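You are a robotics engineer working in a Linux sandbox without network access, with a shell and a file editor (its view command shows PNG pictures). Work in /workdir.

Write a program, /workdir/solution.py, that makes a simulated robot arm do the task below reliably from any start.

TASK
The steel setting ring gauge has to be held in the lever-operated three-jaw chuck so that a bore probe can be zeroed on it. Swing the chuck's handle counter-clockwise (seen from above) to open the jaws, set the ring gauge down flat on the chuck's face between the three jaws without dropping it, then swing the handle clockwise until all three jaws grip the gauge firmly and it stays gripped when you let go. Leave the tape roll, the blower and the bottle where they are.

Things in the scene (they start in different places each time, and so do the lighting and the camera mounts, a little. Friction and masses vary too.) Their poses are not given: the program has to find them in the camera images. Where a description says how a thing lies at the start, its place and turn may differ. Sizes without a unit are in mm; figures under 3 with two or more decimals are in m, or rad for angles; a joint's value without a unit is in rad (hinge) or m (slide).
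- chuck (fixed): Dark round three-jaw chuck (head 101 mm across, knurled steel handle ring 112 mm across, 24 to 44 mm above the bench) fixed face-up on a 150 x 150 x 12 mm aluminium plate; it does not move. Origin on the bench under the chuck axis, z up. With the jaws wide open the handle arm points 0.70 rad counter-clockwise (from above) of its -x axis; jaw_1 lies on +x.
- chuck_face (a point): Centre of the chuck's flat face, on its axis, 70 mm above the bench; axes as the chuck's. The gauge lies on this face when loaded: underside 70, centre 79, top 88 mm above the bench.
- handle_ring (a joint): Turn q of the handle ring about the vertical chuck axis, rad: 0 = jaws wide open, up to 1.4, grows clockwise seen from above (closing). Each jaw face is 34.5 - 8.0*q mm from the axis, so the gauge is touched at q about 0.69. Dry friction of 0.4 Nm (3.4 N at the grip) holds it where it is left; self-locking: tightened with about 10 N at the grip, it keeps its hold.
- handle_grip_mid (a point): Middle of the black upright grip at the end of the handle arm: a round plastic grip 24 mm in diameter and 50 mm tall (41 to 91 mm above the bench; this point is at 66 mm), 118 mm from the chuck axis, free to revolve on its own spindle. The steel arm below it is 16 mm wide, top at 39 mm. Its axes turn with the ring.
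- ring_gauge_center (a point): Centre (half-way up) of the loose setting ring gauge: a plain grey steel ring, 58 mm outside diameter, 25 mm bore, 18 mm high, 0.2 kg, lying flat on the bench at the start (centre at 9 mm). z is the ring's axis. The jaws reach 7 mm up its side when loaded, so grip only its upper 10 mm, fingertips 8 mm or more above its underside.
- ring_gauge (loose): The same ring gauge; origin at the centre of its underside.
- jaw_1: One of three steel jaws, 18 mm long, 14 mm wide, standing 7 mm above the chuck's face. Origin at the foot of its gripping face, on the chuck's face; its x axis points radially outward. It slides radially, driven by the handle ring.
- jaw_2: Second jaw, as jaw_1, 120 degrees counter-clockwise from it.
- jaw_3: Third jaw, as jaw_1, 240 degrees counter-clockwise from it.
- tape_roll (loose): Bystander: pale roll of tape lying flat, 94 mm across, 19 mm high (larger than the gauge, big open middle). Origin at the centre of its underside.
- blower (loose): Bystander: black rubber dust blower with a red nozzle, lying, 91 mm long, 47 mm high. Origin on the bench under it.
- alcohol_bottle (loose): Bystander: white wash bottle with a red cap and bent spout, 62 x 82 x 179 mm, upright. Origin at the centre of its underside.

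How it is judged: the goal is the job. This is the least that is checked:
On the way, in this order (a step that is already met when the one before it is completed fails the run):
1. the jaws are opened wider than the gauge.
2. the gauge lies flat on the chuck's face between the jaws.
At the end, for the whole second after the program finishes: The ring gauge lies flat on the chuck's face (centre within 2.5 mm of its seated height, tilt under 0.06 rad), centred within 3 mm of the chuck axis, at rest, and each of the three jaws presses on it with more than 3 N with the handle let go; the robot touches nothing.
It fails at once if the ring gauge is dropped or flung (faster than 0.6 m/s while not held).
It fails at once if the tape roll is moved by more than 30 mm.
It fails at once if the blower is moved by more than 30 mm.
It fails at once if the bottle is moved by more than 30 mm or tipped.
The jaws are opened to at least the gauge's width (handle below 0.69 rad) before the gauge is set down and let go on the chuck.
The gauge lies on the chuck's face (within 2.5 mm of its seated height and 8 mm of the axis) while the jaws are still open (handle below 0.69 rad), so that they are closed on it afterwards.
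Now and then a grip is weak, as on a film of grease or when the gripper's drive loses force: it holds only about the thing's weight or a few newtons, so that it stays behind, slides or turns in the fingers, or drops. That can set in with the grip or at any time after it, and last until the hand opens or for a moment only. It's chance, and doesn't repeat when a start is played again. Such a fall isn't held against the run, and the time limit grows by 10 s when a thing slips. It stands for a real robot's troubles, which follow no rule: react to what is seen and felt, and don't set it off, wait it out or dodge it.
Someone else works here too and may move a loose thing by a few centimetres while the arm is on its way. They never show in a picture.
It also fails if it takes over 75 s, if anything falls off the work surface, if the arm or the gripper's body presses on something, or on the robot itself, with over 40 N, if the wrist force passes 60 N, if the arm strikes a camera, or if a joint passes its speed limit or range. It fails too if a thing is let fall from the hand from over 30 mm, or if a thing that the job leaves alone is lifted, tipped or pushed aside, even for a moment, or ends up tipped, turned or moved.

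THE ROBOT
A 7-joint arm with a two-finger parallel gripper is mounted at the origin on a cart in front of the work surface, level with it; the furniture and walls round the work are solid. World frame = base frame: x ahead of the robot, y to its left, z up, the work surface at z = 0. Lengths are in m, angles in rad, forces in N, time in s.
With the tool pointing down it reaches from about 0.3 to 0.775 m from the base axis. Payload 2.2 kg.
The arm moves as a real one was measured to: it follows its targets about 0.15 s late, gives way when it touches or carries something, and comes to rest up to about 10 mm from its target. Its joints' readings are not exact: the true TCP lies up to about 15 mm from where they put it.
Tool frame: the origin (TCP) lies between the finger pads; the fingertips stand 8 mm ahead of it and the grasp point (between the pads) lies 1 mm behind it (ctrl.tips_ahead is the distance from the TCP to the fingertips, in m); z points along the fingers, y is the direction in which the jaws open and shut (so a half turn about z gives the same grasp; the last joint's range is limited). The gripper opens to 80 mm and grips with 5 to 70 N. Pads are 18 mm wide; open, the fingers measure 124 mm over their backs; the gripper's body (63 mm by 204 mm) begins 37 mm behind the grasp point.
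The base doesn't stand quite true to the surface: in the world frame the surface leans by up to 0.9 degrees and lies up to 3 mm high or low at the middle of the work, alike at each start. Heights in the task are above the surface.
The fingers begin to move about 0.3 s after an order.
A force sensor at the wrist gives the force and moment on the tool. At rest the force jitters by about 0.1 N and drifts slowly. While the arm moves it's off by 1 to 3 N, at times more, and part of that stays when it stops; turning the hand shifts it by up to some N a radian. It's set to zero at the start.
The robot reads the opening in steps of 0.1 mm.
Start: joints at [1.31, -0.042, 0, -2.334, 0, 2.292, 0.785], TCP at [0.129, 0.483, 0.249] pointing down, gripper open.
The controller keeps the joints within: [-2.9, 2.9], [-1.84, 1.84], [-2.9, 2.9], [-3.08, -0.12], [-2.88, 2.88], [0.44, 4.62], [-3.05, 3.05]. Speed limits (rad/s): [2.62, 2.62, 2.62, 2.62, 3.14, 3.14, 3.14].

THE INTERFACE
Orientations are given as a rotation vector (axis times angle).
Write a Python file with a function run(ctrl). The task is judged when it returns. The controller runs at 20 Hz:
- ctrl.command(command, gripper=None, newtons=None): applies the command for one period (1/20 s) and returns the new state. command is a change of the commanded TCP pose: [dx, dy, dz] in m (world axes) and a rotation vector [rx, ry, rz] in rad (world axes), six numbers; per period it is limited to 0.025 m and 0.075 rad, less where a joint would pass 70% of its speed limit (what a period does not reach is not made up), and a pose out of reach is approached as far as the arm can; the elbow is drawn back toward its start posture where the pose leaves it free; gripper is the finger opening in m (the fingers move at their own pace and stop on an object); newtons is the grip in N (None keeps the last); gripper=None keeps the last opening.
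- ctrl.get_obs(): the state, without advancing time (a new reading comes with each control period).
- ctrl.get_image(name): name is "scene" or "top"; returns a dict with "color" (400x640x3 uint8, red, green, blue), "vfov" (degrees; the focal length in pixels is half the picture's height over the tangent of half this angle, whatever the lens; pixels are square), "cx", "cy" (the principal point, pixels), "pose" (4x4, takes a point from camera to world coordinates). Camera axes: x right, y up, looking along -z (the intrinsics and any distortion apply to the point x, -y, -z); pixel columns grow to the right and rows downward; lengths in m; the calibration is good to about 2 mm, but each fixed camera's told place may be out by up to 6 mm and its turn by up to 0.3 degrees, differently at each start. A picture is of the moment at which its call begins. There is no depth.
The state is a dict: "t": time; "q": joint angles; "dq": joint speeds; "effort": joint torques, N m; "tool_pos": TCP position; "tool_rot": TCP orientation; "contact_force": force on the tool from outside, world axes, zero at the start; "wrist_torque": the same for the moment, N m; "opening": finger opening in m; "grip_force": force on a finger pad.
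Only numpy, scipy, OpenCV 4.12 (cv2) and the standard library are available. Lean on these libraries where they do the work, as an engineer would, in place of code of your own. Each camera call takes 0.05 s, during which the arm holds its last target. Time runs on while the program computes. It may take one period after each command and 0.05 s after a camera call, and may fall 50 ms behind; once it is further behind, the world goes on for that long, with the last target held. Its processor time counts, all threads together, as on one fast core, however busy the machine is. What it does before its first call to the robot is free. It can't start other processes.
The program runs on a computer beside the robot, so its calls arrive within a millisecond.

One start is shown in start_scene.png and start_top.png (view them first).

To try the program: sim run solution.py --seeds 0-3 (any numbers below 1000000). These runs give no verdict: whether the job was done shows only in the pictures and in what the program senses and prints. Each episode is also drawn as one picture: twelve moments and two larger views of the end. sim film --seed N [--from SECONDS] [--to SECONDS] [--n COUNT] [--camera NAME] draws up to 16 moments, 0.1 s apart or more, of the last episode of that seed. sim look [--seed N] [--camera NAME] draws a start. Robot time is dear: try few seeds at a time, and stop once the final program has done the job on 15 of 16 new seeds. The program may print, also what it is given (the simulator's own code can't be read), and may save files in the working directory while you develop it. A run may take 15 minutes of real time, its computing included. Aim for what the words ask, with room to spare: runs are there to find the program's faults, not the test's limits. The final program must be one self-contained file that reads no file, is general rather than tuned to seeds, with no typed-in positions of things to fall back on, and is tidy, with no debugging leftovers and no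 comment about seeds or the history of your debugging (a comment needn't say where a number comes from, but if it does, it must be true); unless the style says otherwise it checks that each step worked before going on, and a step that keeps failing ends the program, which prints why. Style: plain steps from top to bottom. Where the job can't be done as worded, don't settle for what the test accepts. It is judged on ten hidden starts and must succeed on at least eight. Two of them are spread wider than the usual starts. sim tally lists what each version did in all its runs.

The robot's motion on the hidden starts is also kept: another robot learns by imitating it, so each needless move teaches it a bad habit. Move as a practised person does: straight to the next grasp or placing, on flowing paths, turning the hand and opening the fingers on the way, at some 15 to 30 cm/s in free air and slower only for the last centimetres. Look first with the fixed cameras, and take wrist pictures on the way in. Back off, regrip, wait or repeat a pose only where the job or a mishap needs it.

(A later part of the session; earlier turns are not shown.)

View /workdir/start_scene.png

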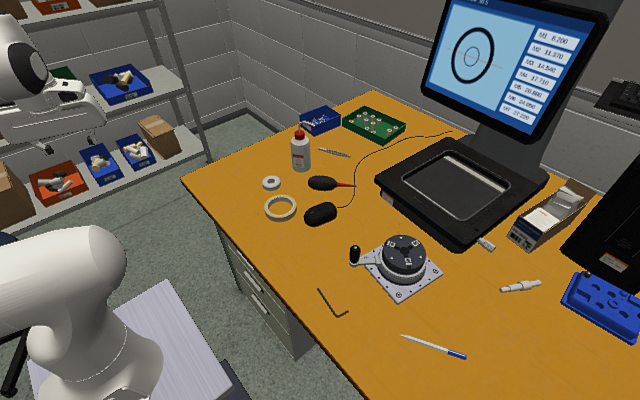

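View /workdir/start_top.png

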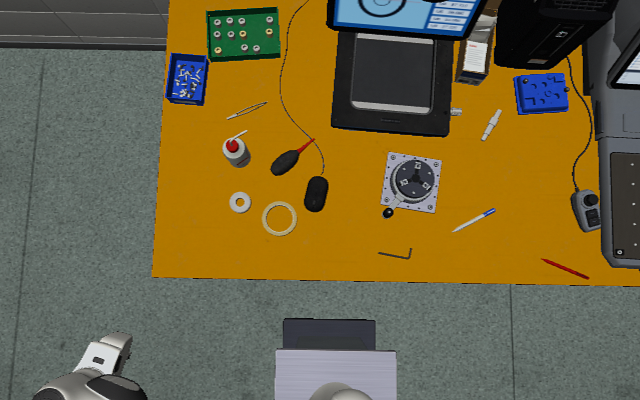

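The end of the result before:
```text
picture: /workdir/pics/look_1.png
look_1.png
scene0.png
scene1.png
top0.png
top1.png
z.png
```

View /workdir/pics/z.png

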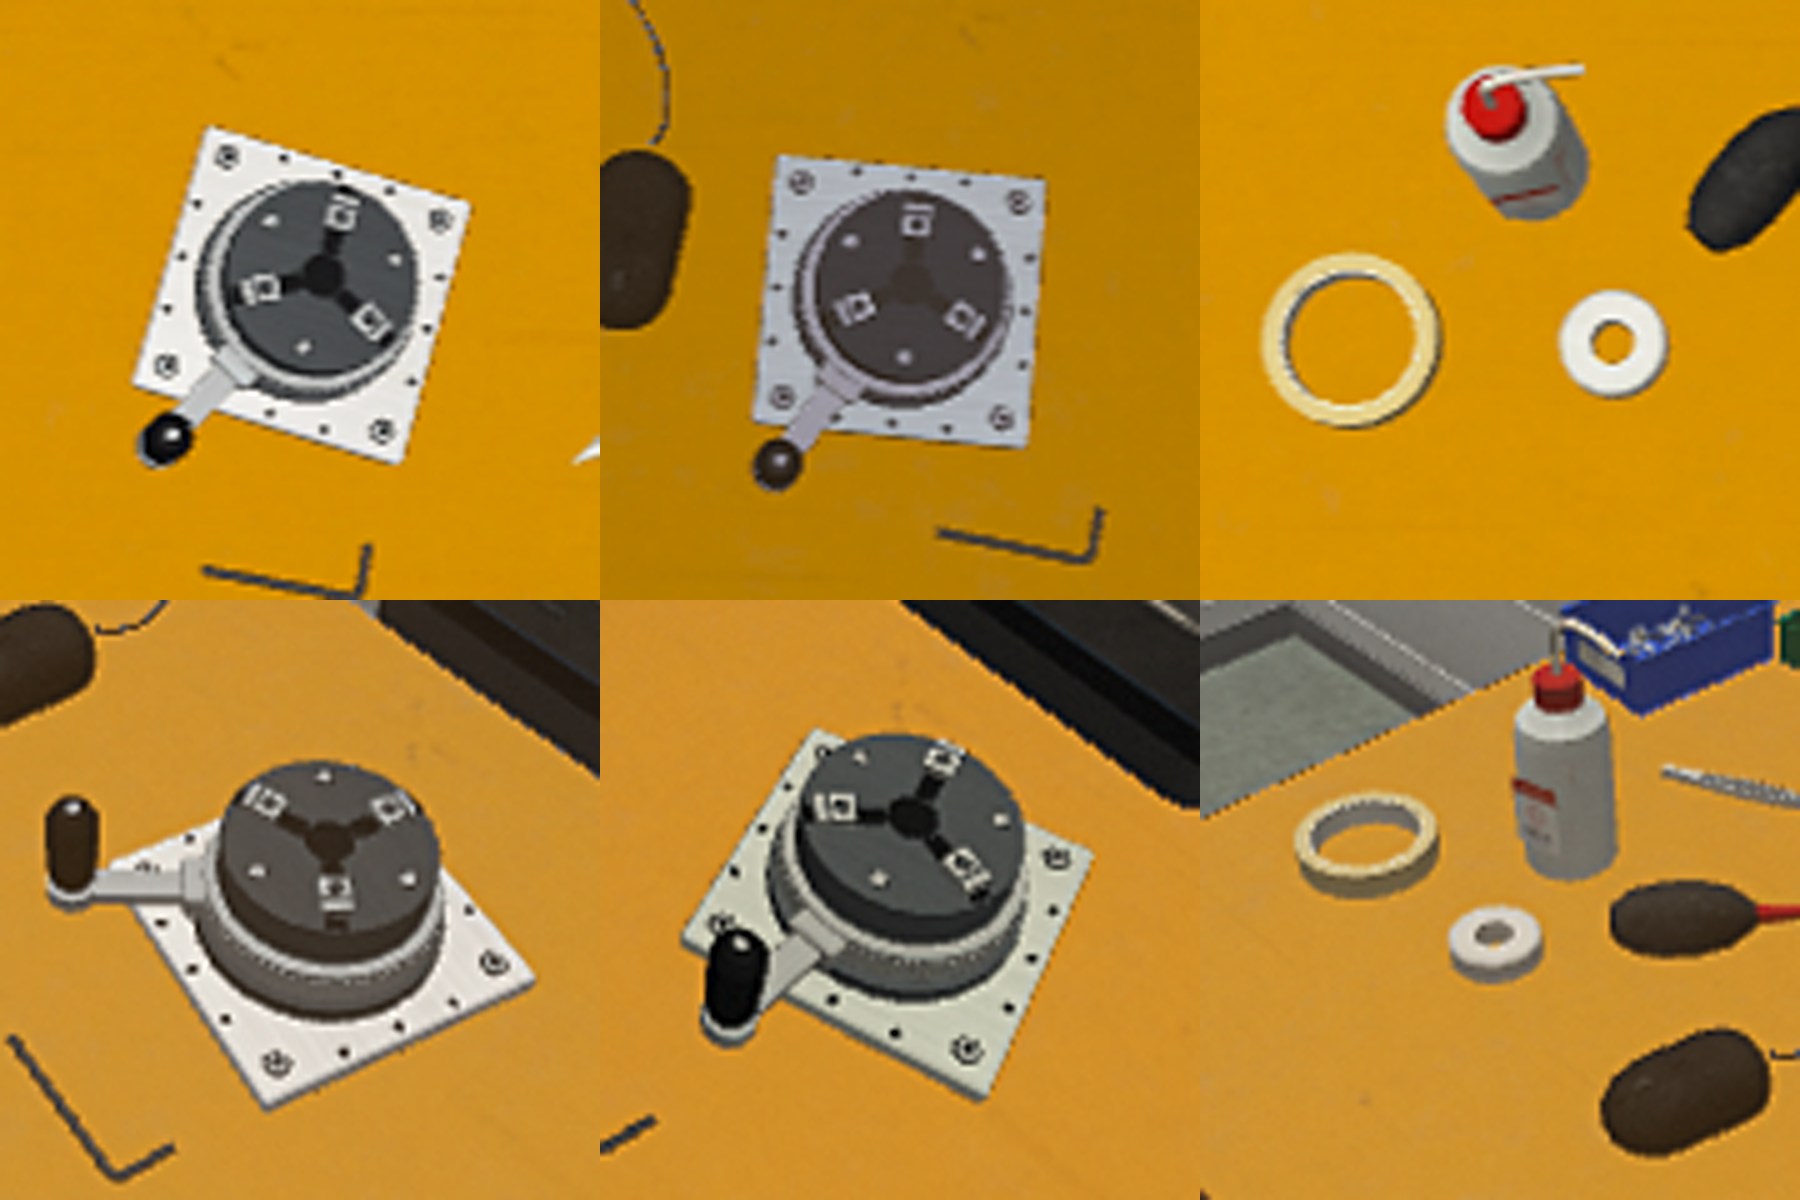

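```bash
cd /workdir; cat > geo.py <<'E'
import numpy as np,pickle,cv2
def L(s): return pickle.load(open(f'd/i{s}.pk','rb'))
def back(d,u,v,z):
    f=200/np.tan(np.radians(d['vfov'])/2);P=d['pose']
    r=P[:3,:3]@[(u-d['cx'])/f,-(v-d['cy'])/f,-1]
    return P[:3,3]+r*(z-P[2,3])/r[2]
if __name__=="__main__":
    d=L(0)
    for n,u,v,z in[('chuck',406,200,.07),('grip',375,233,.08),('gauge',252,198,.018),('bottle',229,151,.15),('mouse',319,200,.02),('mach',390,138,.05),('corner',154,286,0),('tape',200,198,.02)]: print(n,back(d['top'],u,v,z))
    for n,u,v,z in[('chuck',386,244,.07),('gauge',284,177,.018)]: print(n,back(d['scene'],u,v,z))
E
python3 geo.py
cat > ex1.py <<'E'
import numpy as np,pickle,os
from scipy.spatial.transform import Rotation as R
def run(ctrl):
    o=ctrl.get_obs(); log=[];pics=[]
    st=dict(p=o['tool_pos'].copy(),r=R.from_rotvec(o['tool_rot']))
    def snap(): 
        for n in('scene','top'):
            o=ctrl.get_obs();pics.append((n,o,ctrl.get_image(n)))
    def go(p,yaw,T,wait=15,g=None):
        r1=R.from_euler('z',yaw)*R.from_euler('x',np.pi);p0=st['p'].copy();r0=st['r'];w=(r1*r0.inv()).as_rotvec();n=int(T*20)
        for i in range(1,n+1+wait):
            s=min(i/n,1);s=s**3*(10-15*s+6*s*s)
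            pp=p0+s*(np.array(p)-p0);rr=R.from_rotvec(s*w)*r0
            o=ctrl.command(np.r_[pp-st['p'],(rr*st['r'].inv()).as_rotvec()],gripper=g);st['p']=pp;st['r']=rr
            log.append((pp,rr.as_rotvec(),o))
        snap()
    snap()
    go([.45,-.05,.2],0,3)
    go([.45,-.05,.125],0,1)
    go([.45,-.05,.125],.8,1.2)
    go([.45,-.05,.125],-.8,2)
    go([.53,-.12,.11],0,1.5,g=.058)
    go([.42,.1,.12],0,1.5,g=.08)
    go([.42,.3,.05],0,1.5)
    go([.42,.3,.05],.8,1.2)
    go([.42,.3,.05],1.57,1.2)
    go([.42,.3,.05],-.8,3)
    pickle.dump((log,pics),open('d/e1_%d.pk'%os.getpid(),'wb'));print(os.getpid())
E
sim run ex1.py --seeds 0
```

```text
chuck [ 0.56040769 -0.16645574  0.07      ]
grip [ 0.47327871 -0.08307669  0.08      ]
gauge [0.57232476 0.23975181 0.018     ]
bottle [0.66851507 0.28362502 0.15      ]
mouse [0.56730885 0.05901466 0.02      ]
mach [ 0.73247579 -0.13153976  0.05      ]
corner [0.3377606  0.49593043 0.        ]
tape [0.57141108 0.37926188 0.02      ]
chuck [ 0.55750492 -0.16859516  0.07      ]
gauge [0.56879266 0.23797729 0.018     ]
seed 0: ran (27.0 s)
  peaks (forces smoothed over 0.04 s; joint_speed as a share of its limit): {'wrist_N': 2.78, 'joint_speed': 0.46}
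  printed:
    1177
seed 0 drawn, picture: /workdir/pics/film_27_0.png
1 run
```

```bash
cd /workdir; mv d/e1_*.pk d/e1.pk; cat > a1.py <<'E'
import pickle,cv2,numpy as np
from scipy.spatial.transform import Rotation as R
log,pics=pickle.load(open('d/e1.pk','rb'))
def proj(d,p):
    f=200/np.tan(np.radians(d['vfov'])/2);P=d['pose'];c=(p-P[:3,3])@P[:3,:3]
    return np.array([d['cx']+f*c[0]/-c[2],d['cy']-f*c[1]/-c[2]])
for nm in('scene','top'):
  out=[]
  for n,o,d in pics:
    if n!=nm: continue
    u=proj(d,o['tool_pos']+[0,0,.03]);im=cv2.copyMakeBorder(d['color'][:,:,::-1],100,100,100,100,0)
    x,y=u.astype(int)+100;c=cv2.resize(im[y-60:y+60,x-60:x+60],None,fx=4,fy=4,interpolation=cv2.INTER_CUBIC)
    t=(proj(d,o['tool_pos'])+100-[x-60,y-60]+.5)*4
    cv2.circle(c,tuple(t.astype(int)),3,(0,255,0),-1);out.append(c)
  out.append(out[0]*0)
  cv2.imwrite(f'pics/h_{nm}.png',np.vstack([np.hstack(out[i*4:i*4+4]) for i in range(3)]))
np.set_printoptions(precision=1,suppress=True,linewidth=150)
for p,r,o in log[::4]:
    print('%.2f'%o['t'],p*1e3,(o['tool_pos']-p)*1e3,(R.from_rotvec(o['tool_rot'])*R.from_rotvec(r).inv()).as_rotvec()*1e3,o['contact_force'],'%.4f'%o['opening'])
E
python3 a1.py; python3 -c "import matplotlib"
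```

View /workdir/pics/h_scene.png

View /workdir/pics/h_top.png

View /workdir/pics/film_27_0.png

```text
0.15 [128.7 482.2 248.6] [ 0.  0. -0.] [-0.  0.  0.] [ 0.   0.1 -0.1] 0.0805
0.35 [130.3 479.6 248.3] [-1.6  2.7  0.2] [-0.   0.   6.7] [0.1 0.3 0.1] 0.0805
0.55 [137.3 468.1 247.3] [-6.8 11.8 -0.7] [-4.4  1.4 30.1] [-0.6  0.5 -0.7] 0.0805
0.75 [151.7 444.2 245.1] [-10.2  24.   -3.7] [-17.    6.7  60.8] [-1.9 -0.2  0.5] 0.0805
0.95 [174.2 406.8 241.7] [-14.5  34.6  -3.2] [-27.5  15.9  90. ] [-1.  -0.4 -1. ] 0.0805
1.15 [204.3 357.1 237.2] [-19.1  42.5  -1.6] [-34.2  28.7 113.9] [ 0.7  0.7 -0.1] 0.0805
1.35 [240.1 297.8 231.7] [-21.5  47.8  -1. ] [-34.8  34.9 133.2] [-0.8  2.1 -2.5] 0.0805
1.55 [279.3 232.8 225.8] [-23.5  49.6  -0.2] [-29.6  39.  144.7] [-0.   1.4  0.4] 0.0805
1.75 [319.3 166.6 219.8] [-25.1  48.2   1.2] [-19.3  38.1 142.5] [ 0.3  1.1 -0.5] 0.0805
1.95 [357.1 103.9 214. ] [-26.4  44.5   3.3] [ -8.4  29.7 121.9] [ 3.2 -0.7 -1.2] 0.0805
2.15 [390.3  48.9 209. ] [-30.1  38.8   6.9] [11.4 13.  99.9] [-0.5  0.2 -0.8] 0.0805
2.35 [416.7   5.1 205. ] [-27.2  30.3   8.4] [ 8.4 -0.8 81.3] [ 0.9 -0.7 -0.5] 0.0805
2.55 [435.2 -25.6 202.2] [-21.   20.9   6.4] [-5.  -0.9 59.3] [ 0.6 -1.1 -0.1] 0.0805
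2.75 [445.7 -43.  200.6] [-14.   12.3   3.8] [-8.9  4.5 32.5] [ 1.6  0.1 -1.3] 0.0805
2.95 [449.6 -49.4 200.1] [-8.3  3.8  1.8] [-9.6  8.7  8.2] [ 1.4 -1.   0.3] 0.0805
3.15 [450. -50. 200.] [-5.2  1.2  0.9] [-9.9 10.1 -4.2] [ 1.  -0.8 -0.5] 0.0805
3.35 [450. -50. 200.] [-4.8  1.8  1. ] [-10.    9.9  -6.4] [ 0.6 -0.8  0.1] 0.0805
3.55 [450. -50. 200.] [-4.8  1.5  1.4] [-10.1   9.3  -7. ] [ 0.7 -0.8 -0.1] 0.0805
3.75 [450. -50. 200.] [-4.8  1.5  1.3] [-10.4   9.6  -7.1] [ 0.6 -0.6 -0.3] 0.0805
4.05 [450.  -50.  199.4] [-4.8  1.4  1.9] [-11.    9.9  -7.2] [ 0.6 -0.7 -0.1] 0.0805
4.25 [450.  -50.  187.8] [-5.1  1.4 12.2] [-10.5  12.3  -7.2] [ 0.6 -1.   0.7] 0.0805
4.45 [450.  -50.  162.5] [-5.   1.5 24.4] [-9.6 16.1 -7.4] [ 1.3 -0.1 -0.1] 0.0805
4.65 [450.  -50.  137.2] [-6.   1.8 21.4] [-9.9 20.4 -7.1] [ 1.3 -0.8 -0.6] 0.0805
4.85 [450.  -50.  125.6] [-5.2  1.6  7.9] [-11.4  22.3  -6.6] [ 0.9 -1.4 -1. ] 0.0805
5.05 [450. -50. 125.] [-4.6  1.5 -0.7] [-11.8  20.2  -6.3] [ 0.5 -0.8 -0.5] 0.0805
5.25 [450. -50. 125.] [-4.   1.3 -0.6] [-10.6  17.7  -7.1] [ 0.5 -1.1  0.1] 0.0805
5.45 [450. -50. 125.] [-3.9  1.5 -0.7] [-9.2 17.4 -7.3] [ 0.6 -0.7  0.1] 0.0805
5.65 [450. -50. 125.] [-3.9  1.6 -0.8] [-7.9 17.3 -7.7] [ 0.5 -0.7  0.2] 0.0805
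5.95 [450. -50. 125.] [-3.8  1.6 -0.8] [ -6.5  17.1 -21. ] [ 0.8 -0.8  0.1] 0.0805
6.15 [450. -50. 125.] [-3.8  2.1 -0.9] [  -6.1   16.8 -105.4] [ 0.5 -0.6  0.2] 0.0805
6.35 [450. -50. 125.] [-3.7  2.3 -1. ] [  -5.1   16.4 -204.3] [ 0.2 -0.8  0.7] 0.0805
6.55 [450. -50. 125.] [-3.5  2.3 -1. ] [  -2.9   16.1 -238.7] [-0.7 -1.5 -0.4] 0.0805
6.75 [450. -50. 125.] [-3.4  2.3 -1. ] [   0.    15.8 -183.4] [ 0.6 -0.6  0.2] 0.0805
6.95 [450. -50. 125.] [-3.3  2.4 -1. ] [  2.6  15.4 -81.3] [ 0.2 -0.1  0.5] 0.0805
7.15 [450. -50. 125.] [-3.2  2.6 -1. ] [  3.9  15.1 -28.4] [0.5 0.2 0.4] 0.0805
7.35 [450. -50. 125.] [-3.2  2.9 -1. ] [  4.4  15.1 -19.1] [0.6 0.1 0.2] 0.0805
7.55 [450. -50. 125.] [-3.2  2.9 -1. ] [  4.8  15.  -17.8] [ 0.5 -0.1  0.1] 0.0805
7.75 [450. -50. 125.] [-3.2  3.  -1. ] [  5.1  15.  -17.7] [ 0.4 -0.1 -0.1] 0.0805
8.05 [450. -50. 125.] [-3.2  2.9 -1. ] [ 5.6 14.9 -4.2] [ 0.6  0.1 -0.2] 0.0805
8.25 [450. -50. 125.] [-3.2  2.2 -1. ] [ 6.2 14.7 69.1] [ 0.6 -0.5  0.1] 0.0805
8.45 [450. -50. 125.] [-3.3  1.8 -1. ] [  6.9  14.3 159.3] [-0.4 -0.3  0.3] 0.0805
8.65 [450. -50. 125.] [-3.3  1.8 -1.1] [  7.5  14.1 236.8] [ 0.4 -2.2 -1. ] 0.0805
8.85 [450. -50. 125.] [-3.3  1.8 -1. ] [  7.8  13.9 284.7] [-0.4  0.  -1. ] 0.0805
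9.05 [450. -50. 125.] [-3.3  1.  -1. ] [  7.2  14.  290.7] [-0.3 -1.7  0.5] 0.0805
9.25 [450. -50. 125.] [-3.3  1.1 -1. ] [  5.6  14.3 254.6] [ 0.8 -1.1  0.2] 0.0805
9.45 [450. -50. 125.] [-3.3  1.2 -0.9] [  4.   14.6 184.8] [ 0.7 -1.   0.8] 0.0805
9.65 [450. -50. 125.] [-3.3  1.1 -0.9] [  3.   14.8 101.8] [ 1.2 -2.   0.3] 0.0805
9.85 [450. -50. 125.] [-3.3  1.1 -0.9] [ 2.5 14.9 37.3] [ 0.5 -1.3  0.4] 0.0805
10.05 [450. -50. 125.] [-3.3  1.1 -0.9] [ 2.3 14.9 16.7] [ 0.3 -1.3 -0.1] 0.0805
10.25 [450. -50. 125.] [-3.3  1.1 -0.9] [ 2.3 14.9 12.9] [ 0.2 -1.4  0.3] 0.0805
10.45 [450. -50. 125.] [-3.3  1.1 -0.9] [ 2.3 14.9 11.9] [ 0.4 -1.3 -0. ] 0.0805
10.75 [450. -50. 125.] [-3.3  1.1 -0.9] [ 2.3 14.9 11. ] [ 0.3 -1.3  0.1] 0.0805
10.95 [452.8 -52.5 124.5] [-6.1  3.7 -0.4] [  2.1  14.9 -16.9] [ 0.5 -1.4  0. ] 0.0805
11.15 [463.  -61.4 122.6] [-13.3  10.8   3.4] [   1.4    9.1 -100.7] [-0.5 -0.8 -0.4] 0.0696
11.35 [480.1 -76.4 119.4] [-19.7  14.5   7.8] [  -0.4   -1.5 -171.2] [-0.5 -1.5  0.6] 0.0583
11.55 [499.9 -93.6 115.6] [-21.2  14.9   8.2] [  -2.9  -11.2 -203. ] [ 0.  -1.4 -0.3] 0.0580
11.75 [ 517.  -108.6  112.4] [-17.   12.5   6.4] [  -3.7  -22.4 -185.8] [ 1.3 -2.8  0.4] 0.0580
11.95 [ 527.2 -117.5  110.5] [-10.4   8.    3.7] [  -1.9  -25.2 -128. ] [ 2.7 -1.9 -0.6] 0.0580
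12.15 [ 530. -120.  110.] [-3.7  3.6  1.6] [ -1.2 -22.9 -59.5] [ 1.7 -1.2 -0.2] 0.0580
12.35 [ 530. -120.  110.] [-1.4  2.8  0.8] [ -0.6 -20.7 -27.3] [ 0.9 -0.4 -0.2] 0.0580
12.55 [ 530. -120.  110.] [-1.3  3.2  0.8] [ -0.5 -20.2 -21.3] [ 0.6 -0.6  0.2] 0.0580
12.75 [ 530. -120.  110.] [-1.3  3.2  0.8] [ -0.5 -20.1 -20.2] [ 0.5 -0.6  0.2] 0.0580
12.95 [ 530. -120.  110.] [-1.3  3.2  0.8] [ -0.5 -20.1 -19.9] [ 0.6 -0.6  0. ] 0.0580
13.25 [ 527.9 -115.8  110.2] [ 0.8 -1.   0.6] [ -0.4 -20.  -19.8] [ 0.7 -0.7  0.2] 0.0580
13.45 [516.6 -93.2 111.2] [ 11.6 -17.7  -1.6] [  3.6 -16.  -10.7] [ 0.9 -0.6  1.6] 0.0642
13.65 [495.1 -50.2 113.2] [ 22.9 -33.  -10.2] [15.8  6.8  5.6] [ 0.2 -1.9 -1. ] 0.0792
13.85 [468.1   3.7 115.6] [ 27.7 -35.4 -11.1] [20.  28.3 13.5] [ 6.  -1.5 -2.7] 0.0800
14.05 [443.1  53.8 117.9] [ 23.4 -28.6  -8.8] [16.2 34.2 16.8] [-0.2  0.7  0.1] 0.0800
14.25 [426.4  87.3 119.4] [ 13.3 -15.8  -6.9] [11.1 32.8 16. ] [ 0.7 -0.4 -0.4] 0.0800
14.45 [420.3  99.4 120. ] [ 4.1 -2.7 -4.8] [ 7.5 29.  11.8] [ 0.2  0.4 -0.5] 0.0800
14.65 [420. 100. 120.] [ 0.4  2.  -4. ] [ 6.3 26.7  7.2] [ 0.5 -0.7 -0. ] 0.0800
14.85 [420. 100. 120.] [ 0.5  1.8 -4. ] [ 6.4 26.2  5.8] [ 0.6 -0.8 -0.2] 0.0800
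15.05 [420. 100. 120.] [ 0.6  1.2 -4. ] [ 5.9 26.1  4.7] [ 0.7 -0.9  0. ] 0.0800
15.25 [420. 100. 120.] [ 0.6  1.3 -4.1] [ 5.2 26.   5.3] [ 0.7 -0.6  0.1] 0.0800
15.55 [420.  101.7 119.4] [ 0.6 -0.4 -3.5] [ 4.4 25.7  5.6] [ 0.7 -1.  -0.2] 0.0800
15.75 [420.  117.3 113.9] [  0.1 -12.6   2.1] [ 4.3 24.5  6.7] [ 1.7 -1.6 -0.1] 0.0800
15.95 [420.  152.3 101.7] [ -3.7 -28.8  13.2] [ 4.1 18.3  7.5] [ 1.1 -1.   0.2] 0.0800
16.15 [420. 200.  85.] [ -8.7 -37.6  19.7] [ 2.9 12.1 12. ] [ 1.6 -0.9 -0.6] 0.0800
16.35 [420.  247.7  68.3] [ -9.5 -36.1  19.8] [ 3.6 11.5 13.8] [ 1.2 -1.8 -0.1] 0.0800
16.55 [420.  282.7  56.1] [ -9.8 -24.8  14.6] [ 5.4 15.8 12.6] [-0.1 -0.1 -0.5] 0.0800
16.75 [420.  298.3  50.6] [-8.8 -9.5  7.3] [ 7.7 18.4  9.1] [0.3 0.3 0.1] 0.0800
16.95 [420. 300.  50.] [-5.7 -1.4  2.1] [ 6.2 16.8  6.3] [ 0.9 -0.8 -0.3] 0.0800
17.15 [420. 300.  50.] [-3.9 -2.   1.7] [ 3.7 14.1  4.7] [ 0.6 -0.7  0.3] 0.0800
17.35 [420. 300.  50.] [-3.8 -2.2  1.6] [ 1.4 12.9  5.6] [ 0.7 -0.8 -0.2] 0.0800
17.55 [420. 300.  50.] [-3.7 -2.3  1.5] [-0.7 11.5  6.8] [ 0.7 -0.7 -0.3] 0.0800
17.85 [420. 300.  50.] [-3.5 -2.5  1.4] [-3.4  9.7  3.9] [ 0.5 -0.6 -0.3] 0.0800
18.05 [420. 300.  50.] [-3.7 -2.3  1.4] [ -4.4   9.1 -72.2] [ 0.5 -0.7  0.2] 0.0800
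18.25 [420. 300.  50.] [-3.7 -2.1  1.4] [  -4.9    8.8 -188. ] [-0.3 -1.5 -0.5] 0.0800
18.45 [420. 300.  50.] [-4.2 -1.1  1.6] [  -7.9    4.6 -244.4] [-0.2 -0.2  0.1] 0.0800
18.65 [420. 300.  50.] [-3.6 -1.2  2.4] [  -7.1    1.5 -209.6] [ 0.1  0.3 -1. ] 0.0800
18.85 [420. 300.  50.] [-3.  -1.9  2.6] [  -5.2    1.5 -111.2] [ 0.1  0.6 -0.3] 0.0800
19.05 [420. 300.  50.] [-3.1 -1.8  2.6] [ -4.4   2.2 -38.9] [ 0.4 -0.4  0.1] 0.0800
19.25 [420. 300.  50.] [-3.1 -1.8  2.6] [ -4.4   2.3 -20.7] [0.1 0.1 0.1] 0.0800
19.45 [420. 300.  50.] [-3.1 -1.8  2.6] [ -4.4   2.3 -14.7] [0.2 0.1 0.1] 0.0800
19.65 [420. 300.  50.] [-2.9 -2.   2.5] [ -4.7   2.1 -11.2] [0.4 0.2 0.1] 0.0800
19.95 [420. 300.  50.] [-2.9 -2.4  2.2] [ -6.8   1.5 -20.3] [ 0.3 -0.2  0.2] 0.0800
20.15 [420. 300.  50.] [-3.  -2.3  2.1] [ -7.3   1.4 -99.1] [ 0.5 -0.5  0.4] 0.0800
20.35 [420. 300.  50.] [-3.  -2.3  2.1] [  -7.4    1.  -196.7] [-0.  -0.1 -0.1] 0.0800
20.55 [420. 300.  50.] [-3.6 -1.3  2.3] [  -5.9    1.4 -234.5] [-0.2 -0.2 -0.2] 0.0800
20.75 [420. 300.  50.] [-3.4 -1.1  2.9] [  -3.9    0.2 -181.8] [-1.1  0.1 -0.9] 0.0800
20.95 [420. 300.  50.] [-3.  -1.8  2.6] [ -2.5   1.1 -84. ] [-0.7 -0.3  0.2] 0.0800
21.15 [420. 300.  50.] [-3.  -1.8  2.6] [ -2.3   1.4 -30.6] [0.  0.3 0.2] 0.0800
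21.35 [420. 300.  50.] [-3.  -1.8  2.6] [ -2.2   1.4 -17.4] [-0.3  0.2  0.2] 0.0800
21.55 [420. 300.  50.] [-3.  -1.9  2.6] [ -2.4   1.3 -11.9] [-0.7  0.6  0.2] 0.0800
21.75 [420. 300.  50.] [-2.7 -2.6  2.2] [-4.3  1.1 -9.1] [-0.2  0.7 -0.1] 0.0800
22.05 [420. 300.  50.] [-3.  -2.2  1.9] [-5.1  2.  -2.3] [-0.3  0.3  0.2] 0.0800
22.25 [420. 300.  50.] [-2.8 -2.5  1.6] [-5.2  3.5 27.8] [-0.5  0.1  0.1] 0.0800
22.45 [420. 300.  50.] [-2.5 -2.9  1.2] [-3.4  6.8 91.5] [-0.2  0.6  0.1] 0.0800
22.65 [420. 300.  50.] [-2.4 -2.9  0.6] [ -2.9   9.2 153.4] [-0.9  0.1  0.4] 0.0800
22.85 [420. 300.  50.] [-2.5 -2.7  0.1] [ -3.1  11.1 209.1] [ 0.8  0.7 -0.4] 0.0800
23.05 [420. 300.  50.] [-2.5 -2.6 -0.3] [ -3.1  12.4 255. ] [-1.  -0.4  1.3] 0.0800
23.25 [420. 300.  50.] [-2.6 -2.5 -0.5] [ -3.   12.7 286.1] [ 0.3 -0.1  0.5] 0.0800
23.45 [420. 300.  50.] [-2.4 -2.3 -0. ] [ -2.3  11.3 298.9] [-0.2 -0.2  0.4] 0.0800
23.65 [420. 300.  50.] [-2.1 -1.8  1. ] [ -0.9   8.1 292. ] [-0.1 -0.6 -0.8] 0.0800
23.85 [420. 300.  50.] [-1.6 -1.4  2.1] [  0.7   4.4 266.2] [1.4 0.1 0.7] 0.0800
24.05 [420. 300.  50.] [-1.7 -1.4  2. ] [  0.7   2.6 224.4] [-0.3  0.2 -0.4] 0.0800
24.25 [420. 300.  50.] [-1.7 -1.4  1.9] [  0.4   1.1 171.7] [ 1.4 -0.8  0.3] 0.0800
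24.45 [420. 300.  50.] [-1.7 -1.4  2. ] [  0.2  -0.  115.2] [-0.2 -1.6  0.4] 0.0800
24.65 [420. 300.  50.] [-1.7 -1.4  2. ] [ 0.1 -0.2 63.5] [-0.  -1.   0.2] 0.0800
24.85 [420. 300.  50.] [-1.7 -1.4  2. ] [ 0.1 -0.2 26.7] [ 0.5 -1.2 -0.2] 0.0800
25.05 [420. 300.  50.] [-1.7 -1.4  2. ] [ 0.1 -0.2 12.2] [ 0.7 -1.4 -0.1] 0.0800
25.25 [420. 300.  50.] [-2.6 -0.5  1.6] [1.1 1.4 7. ] [ 0.7 -1.7  0.1] 0.0800
25.45 [420. 300.  50.] [-2.7 -0.9  1. ] [-0.1  3.1  5.6] [ 0.5 -1.3  0. ] 0.0800
Traceback (most recent call last):
  File "<string>", line 1, in <module>
    import matplotlib
ModuleNotFoundError: No module named 'matplotlib'
```

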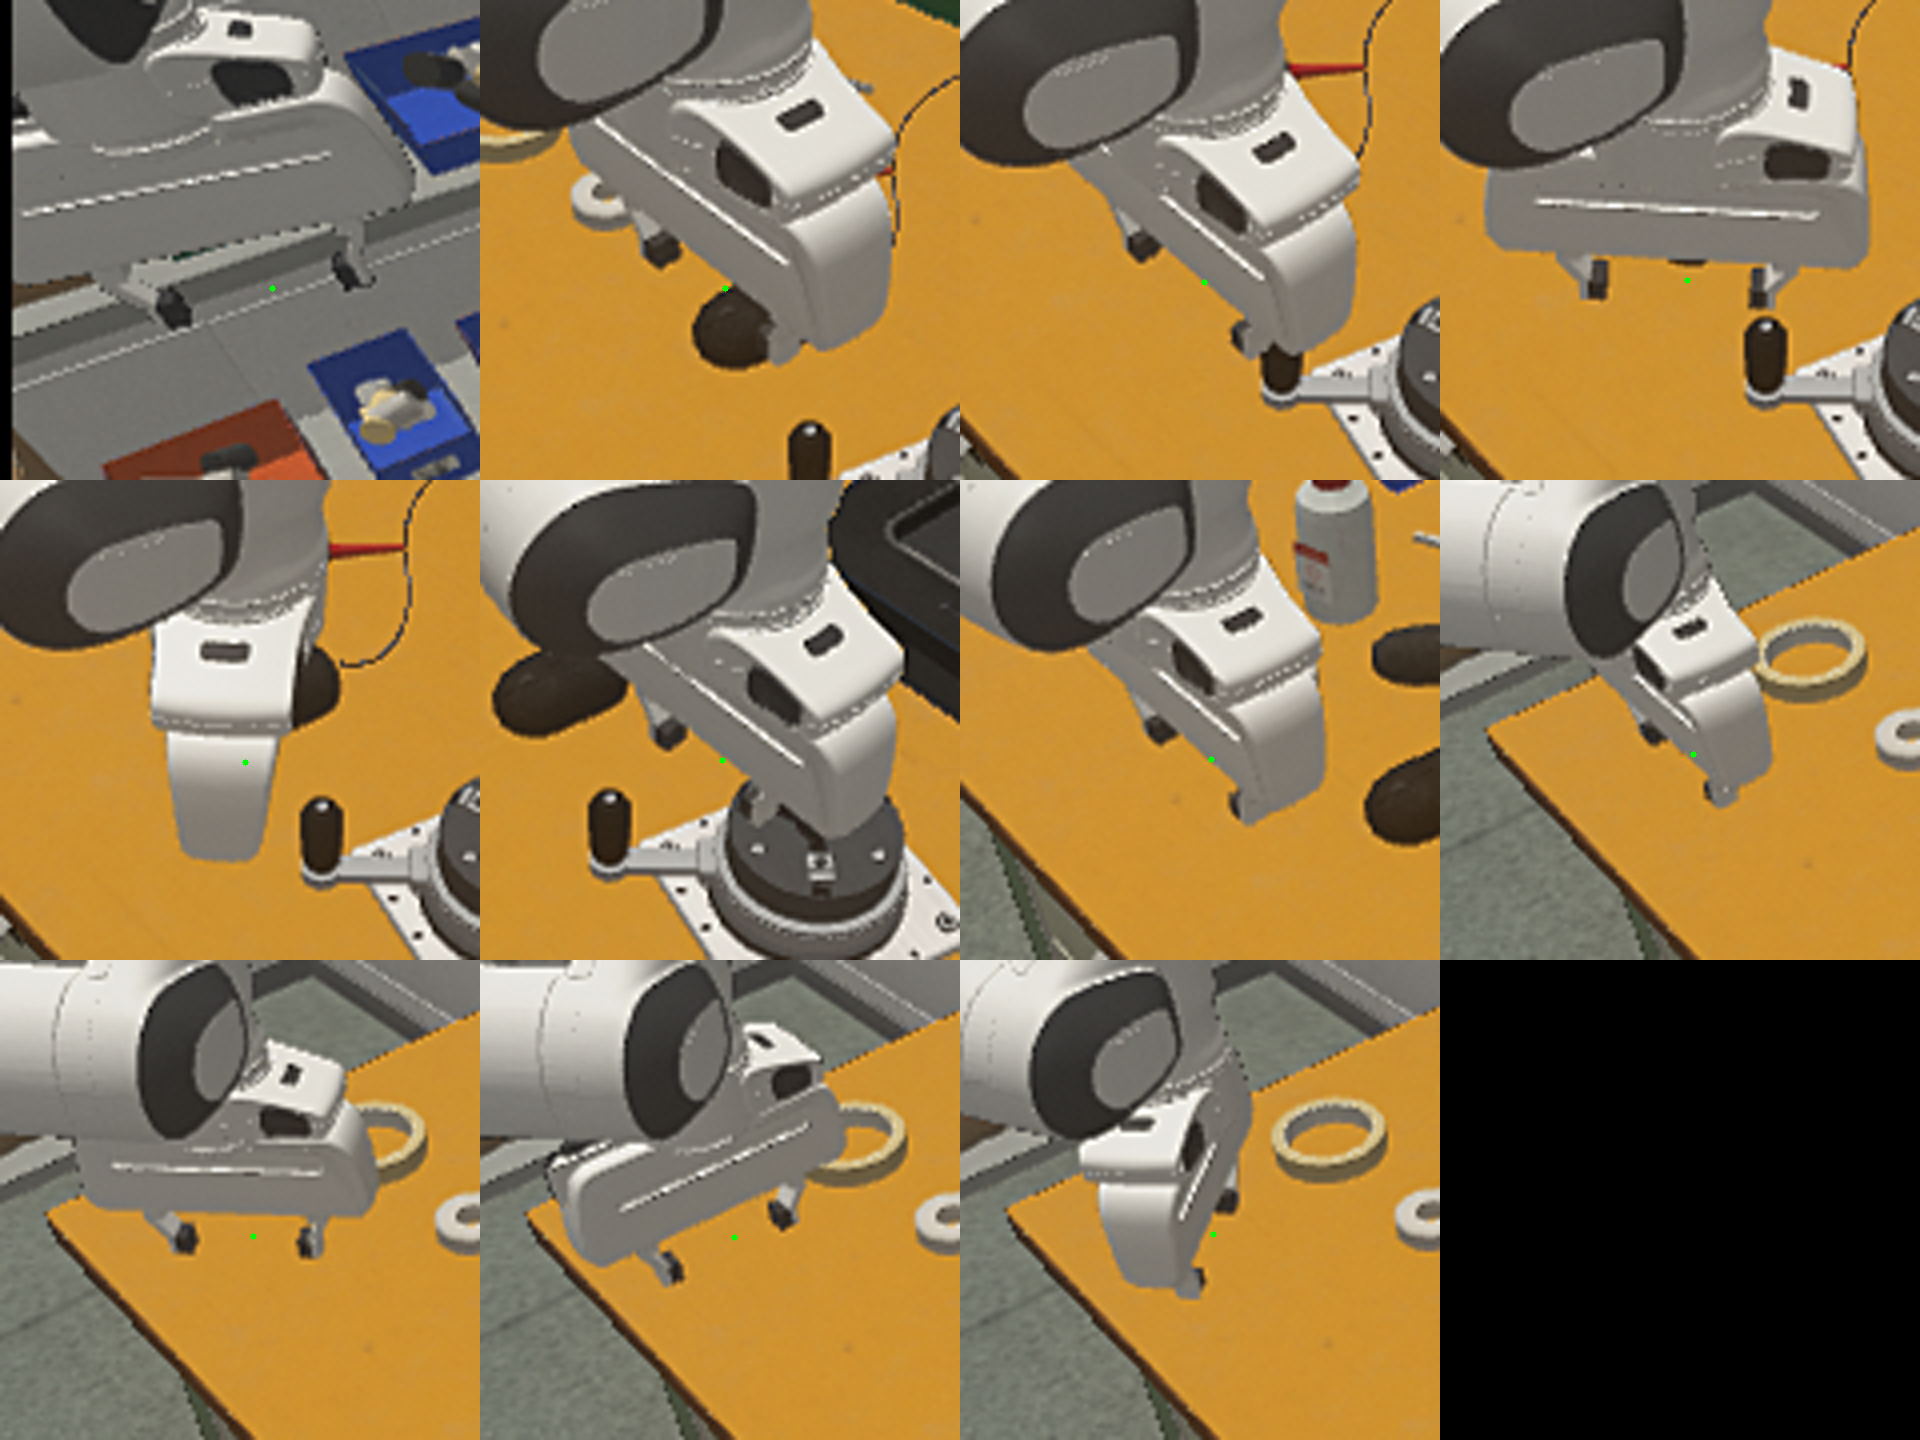

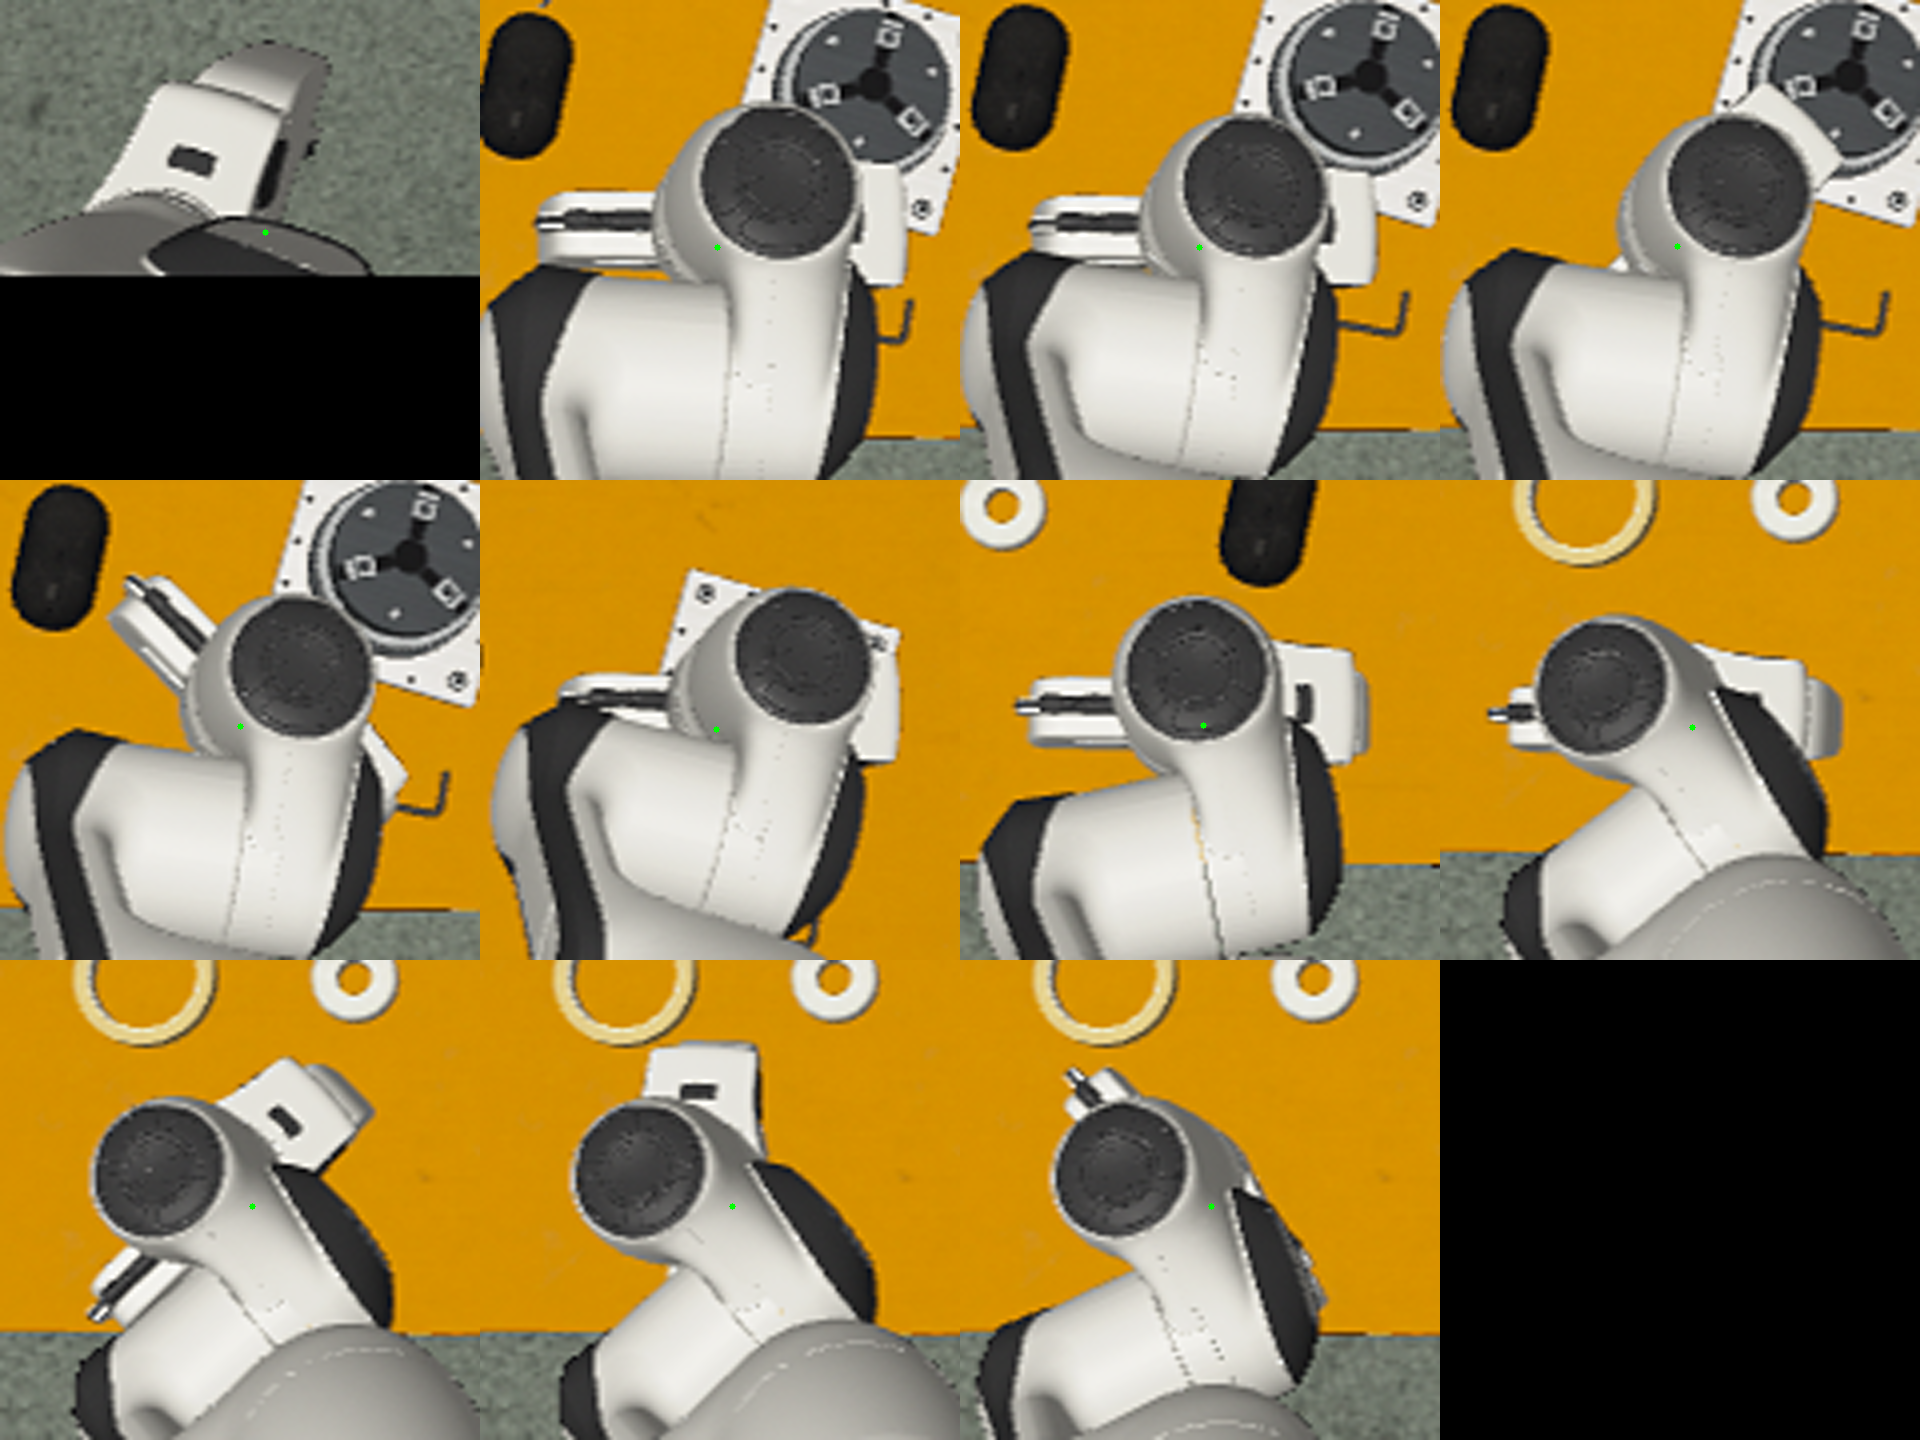

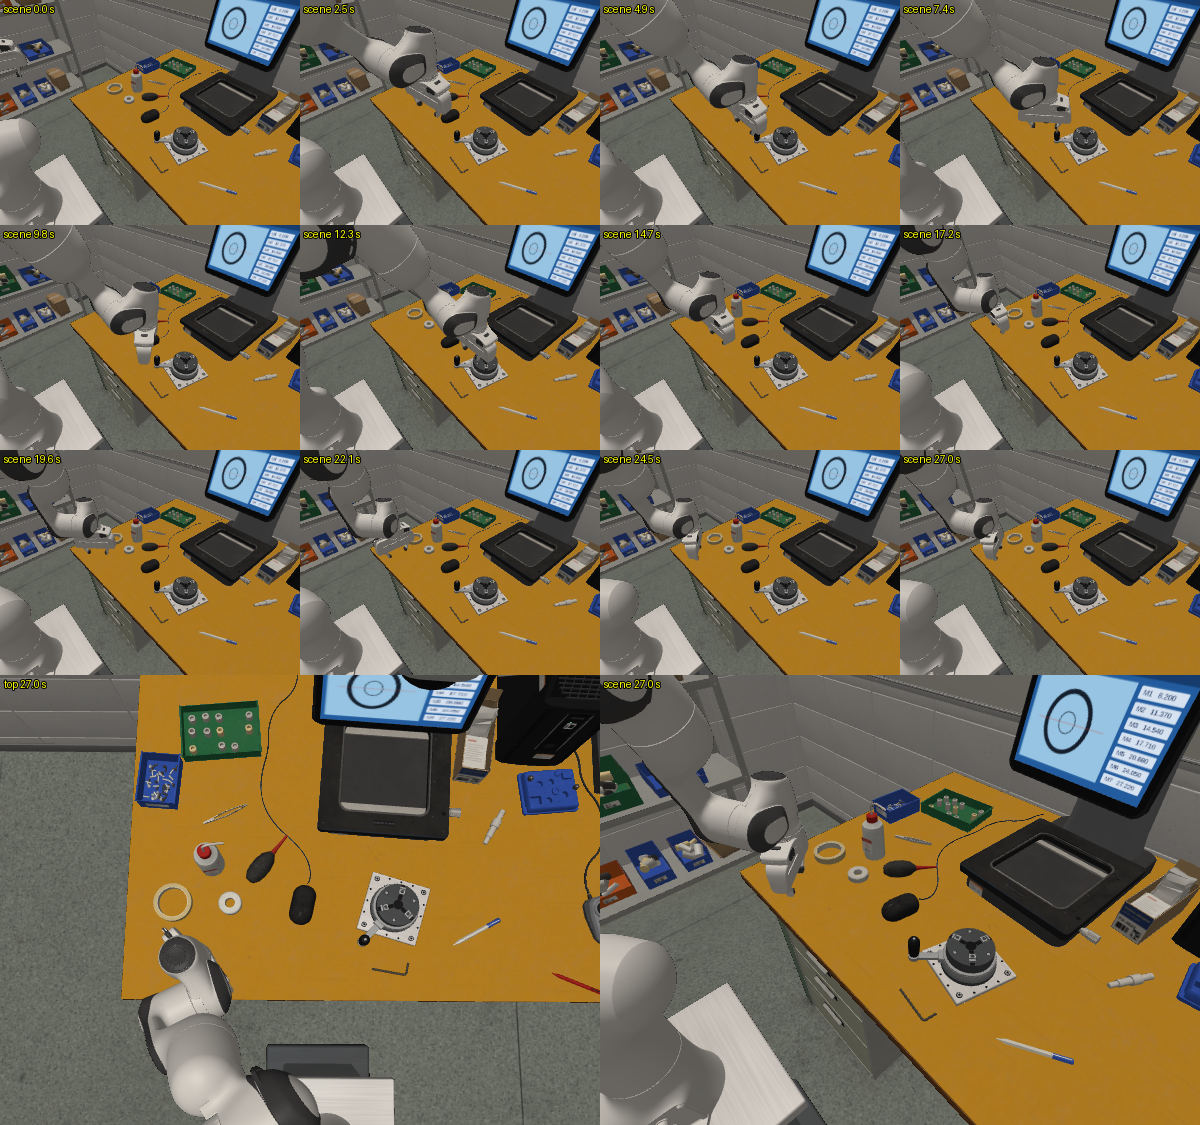

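```bash
cd /workdir; cat >> geo.py <<'E'
from scipy.spatial.transform import Rotation as R
DH=[(0,.333,0),(0,0,-1),(0,.316,1),(.0825,0,1),(-.0825,.384,-1),(0,0,1),(.088,0,1)]
def fk(q):
    T=np.eye(4);out=[]
    for (a,d,al),t in zip(DH,q):
        ca,sa=(1,0) if al==0 else (0,al);c,s=np.cos(t),np.sin(t)
        T=T@np.array([[c,-s,0,a],[s*ca,c*ca,-sa,-sa*d],[s*sa,c*sa,ca,ca*d],[0,0,0,1]]);out.append(T)
    return out
def proj(d,p):
    f=200/np.tan(np.radians(d['vfov'])/2);P=d['pose'];c=(p-P[:3,3])@P[:3,:3]
    return np.stack([d['cx']+f*c[...,0]/-c[...,2],d['cy']-f*c[...,1]/-c[...,2]],-1)
E
python3 - <<'E'
from geo import *
log,pics=pickle.load(open('d/e1.pk','rb'))
for p,r,o in log[::90]:
    T=fk(o['q'])[-1];print(T[:3,:3].T@(o['tool_pos']-T[:3,3]),R.from_matrix(T[:3,:3].T@R.from_rotvec(o['tool_rot']).as_matrix()).as_rotvec(),o['q'].round(2))
E
cat > ex2.py <<'E'
import numpy as np,pickle,os
from scipy.spatial.transform import Rotation as R
def run(ctrl):
    o=ctrl.get_obs(); log=[];pics=[];touch=[]
    st=dict(p=o['tool_pos'].copy(),r=R.from_rotvec(o['tool_rot']))
    def snap(): 
        for n in('scene','top'):
            o=ctrl.get_obs();pics.append((n,o,ctrl.get_image(n)))
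    def go(p,yaw,T,wait=3,g=None,mid=True):
        r1=R.from_euler('z',yaw)*R.from_euler('x',np.pi);p0=st['p'].copy();r0=st['r'];w=(r1*r0.inv()).as_rotvec();n=int(T*20)
        for i in range(1,n+1+wait):
            s=min(i/n,1);s=s**3*(10-15*s+6*s*s)
            pp=p0+s*(np.array(p)-p0);rr=R.from_rotvec(s*w)*r0
            o=ctrl.command(np.r_[pp-st['p'],(rr*st['r'].inv()).as_rotvec()],gripper=g);st['p']=pp;st['r']=rr
            log.append((pp,rr.as_rotvec(),o))
            if mid and i==int(.7*n): snap()
        snap()
    def down():
        f0=ctrl.get_obs()['contact_force'][2]
        for i in range(80):
            st['p']=st['p']-[0,0,.001];o=ctrl.command([0,0,-.001,0,0,0]);log.append((st['p'],st['r'].as_rotvec(),o))
            if o['contact_force'][2]-f0>4: break
        for i in range(4): o=ctrl.command(np.zeros(6));log.append((st['p'],st['r'].as_rotvec(),o))
        touch.append(o);print(o['tool_pos'],st['p'],o['contact_force']);snap()
    snap()
    go([.41,.2,.2],1.1,2)
    go([.40,.12,.03],.9,1.3);down()
    go([.42,.08,.14],.5,1)
    go([.53,-.12,.14],.7,1.2,g=.058)
    go([.42,-.3,.12],.2,1.4,g=.08)
    go([.40,-.3,.03],.2,1);down()
    go([.44,-.1,.15],.4,1.4)
    go([.52,.25,.12],1.5,2)
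    go([.46,.42,.08],.9,1.2)
    pickle.dump((log,pics,touch),open('d/e2_%d.pk'%os.getpid(),'wb'));print('id',os.getpid())
E
sim run ex2.py --seeds 0,1,3,6,8 | tee ex2.log;python3 - <<'E'
import re,os
for s,k in re.findall(r'seed (\d+):.*?id (\d+)',open('ex2.log').read(),re.S): os.rename(f'd/e2_{k}.pk',f'd/c{s}.pk')
E
```

```text
[-4.42550757e-16 -3.17824388e-16  2.11200000e-01] [ 1.20247321e-15 -7.21379742e-16 -7.85397007e-01] [ 1.31 -0.04  0.   -2.34  0.    2.29  0.79]
[-4.39513670e-16 -3.83797401e-16  2.11200000e-01] [ 1.22470786e-15 -4.11429411e-16 -7.85397007e-01] [ 0.16  0.04 -0.27 -2.56 -0.    2.58  0.69]
[-5.81419843e-16 -1.07866282e-16  2.11200000e-01] [ 9.53474511e-16 -1.04175521e-15 -7.85397007e-01] [-0.02  0.1  -0.09 -2.56  0.02  2.65  1.18]
[-4.61096554e-16 -3.57918430e-16  2.11200000e-01] [ 2.00888492e-15 -1.00855648e-15 -7.85397007e-01] [-0.01  0.15  0.11 -2.53 -0.    2.65  0.87]
[-3.37724876e-16 -3.91806242e-16  2.11200000e-01] [ 1.06008557e-15 -3.46016579e-16 -7.85397007e-01] [ 0.45  0.42  0.15 -2.33 -0.17  2.74  0.85]
[-3.99382247e-16 -1.83038912e-16  2.11200000e-01] [ 1.38145722e-15 -1.04920823e-15 -7.85397007e-01] [ 0.72  0.43 -0.09 -2.33  0.1   2.74  0.94]
seed 0: ran (19.7 s)
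  peaks (forces smoothed over 0.04 s; joint_speed as a share of its limit): {'wrist_N': 18.93, 'joint_speed': 0.41}
  printed:
    [0.39499166 0.1197694  0.01433718] [0.4   0.12  0.007] [-8.30823234 -1.60520477 16.95065212]
    [ 0.39630287 -0.29441311  0.01913278] [ 0.4   -0.3    0.012] [-5.74415622  5.28613283 14.55957985]
    id 1259
seed 1: ran (19.7 s)
  peaks (forces smoothed over 0.04 s; joint_speed as a share of its limit): {'wrist_N': 18.92, 'joint_speed': 0.41}
  printed:
    [0.39500149 0.11976876 0.0143438 ] [0.4   0.12  0.007] [-8.77022407 -1.53539432 16.90302521]
    [ 0.39628448 -0.29441065  0.01912013] [ 0.4   -0.3    0.012] [-7.12811069  5.86626085 14.92082439]
    id 1262
seed 3: ran (19.7 s)
  peaks (forces smoothed over 0.04 s; joint_speed as a share of its limit): {'wrist_N': 18.92, 'joint_speed': 0.41}; upsets: ['ring_gauge was moved 25 mm at 1.3 s']
  printed:
    [0.39501383 0.11976224 0.01434167] [0.4   0.12  0.007] [-8.50120776 -1.52810696 16.7584832 ]
    [ 0.39629578 -0.29442759  0.01912616] [ 0.4   -0.3    0.012] [-6.53953422  5.33166807 14.12951226]
    id 1264
seed 6: ran (19.7 s)
  peaks (forces smoothed over 0.04 s; joint_speed as a share of its limit): {'wrist_N': 18.95, 'joint_speed': 0.41}
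  printed:
    [0.39499308 0.11975931 0.01433665] [0.4   0.12  0.007] [-8.50859755 -1.65611969 17.01639937]
    [ 0.39627774 -0.29441429  0.0191198 ] [ 0.4   -0.3    0.012] [-6.24868343  5.08646863 14.84622819]
    id 1263
seed 8: ran (19.7 s)
  peaks (forces smoothed over 0.04 s; joint_speed as a share of its limit): {'wrist_N': 18.91, 'joint_speed': 0.41}; upsets: ['ring_gauge was moved 16 mm at 2.8 s']
  printed:
    [0.39500598 0.11975711 0.0143423 ] [0.4   0.12  0.007] [-8.68246298 -1.29753213 17.04448092]
    [ 0.39628847 -0.29442051  0.01912792] [ 0.4   -0.3    0.012] [-6.76649537  6.34234946 14.45325159]
    id 1292
seed 0 drawn, picture: /workdir/pics/film_32_0.png
seed 1 drawn, picture: /workdir/pics/film_32_1.png
seed 3 drawn, picture: /workdir/pics/film_32_3.png
seed 6 drawn, picture: /workdir/pics/film_32_6.png
seed 8 drawn, picture: /workdir/pics/film_32_8.png
5 run
```

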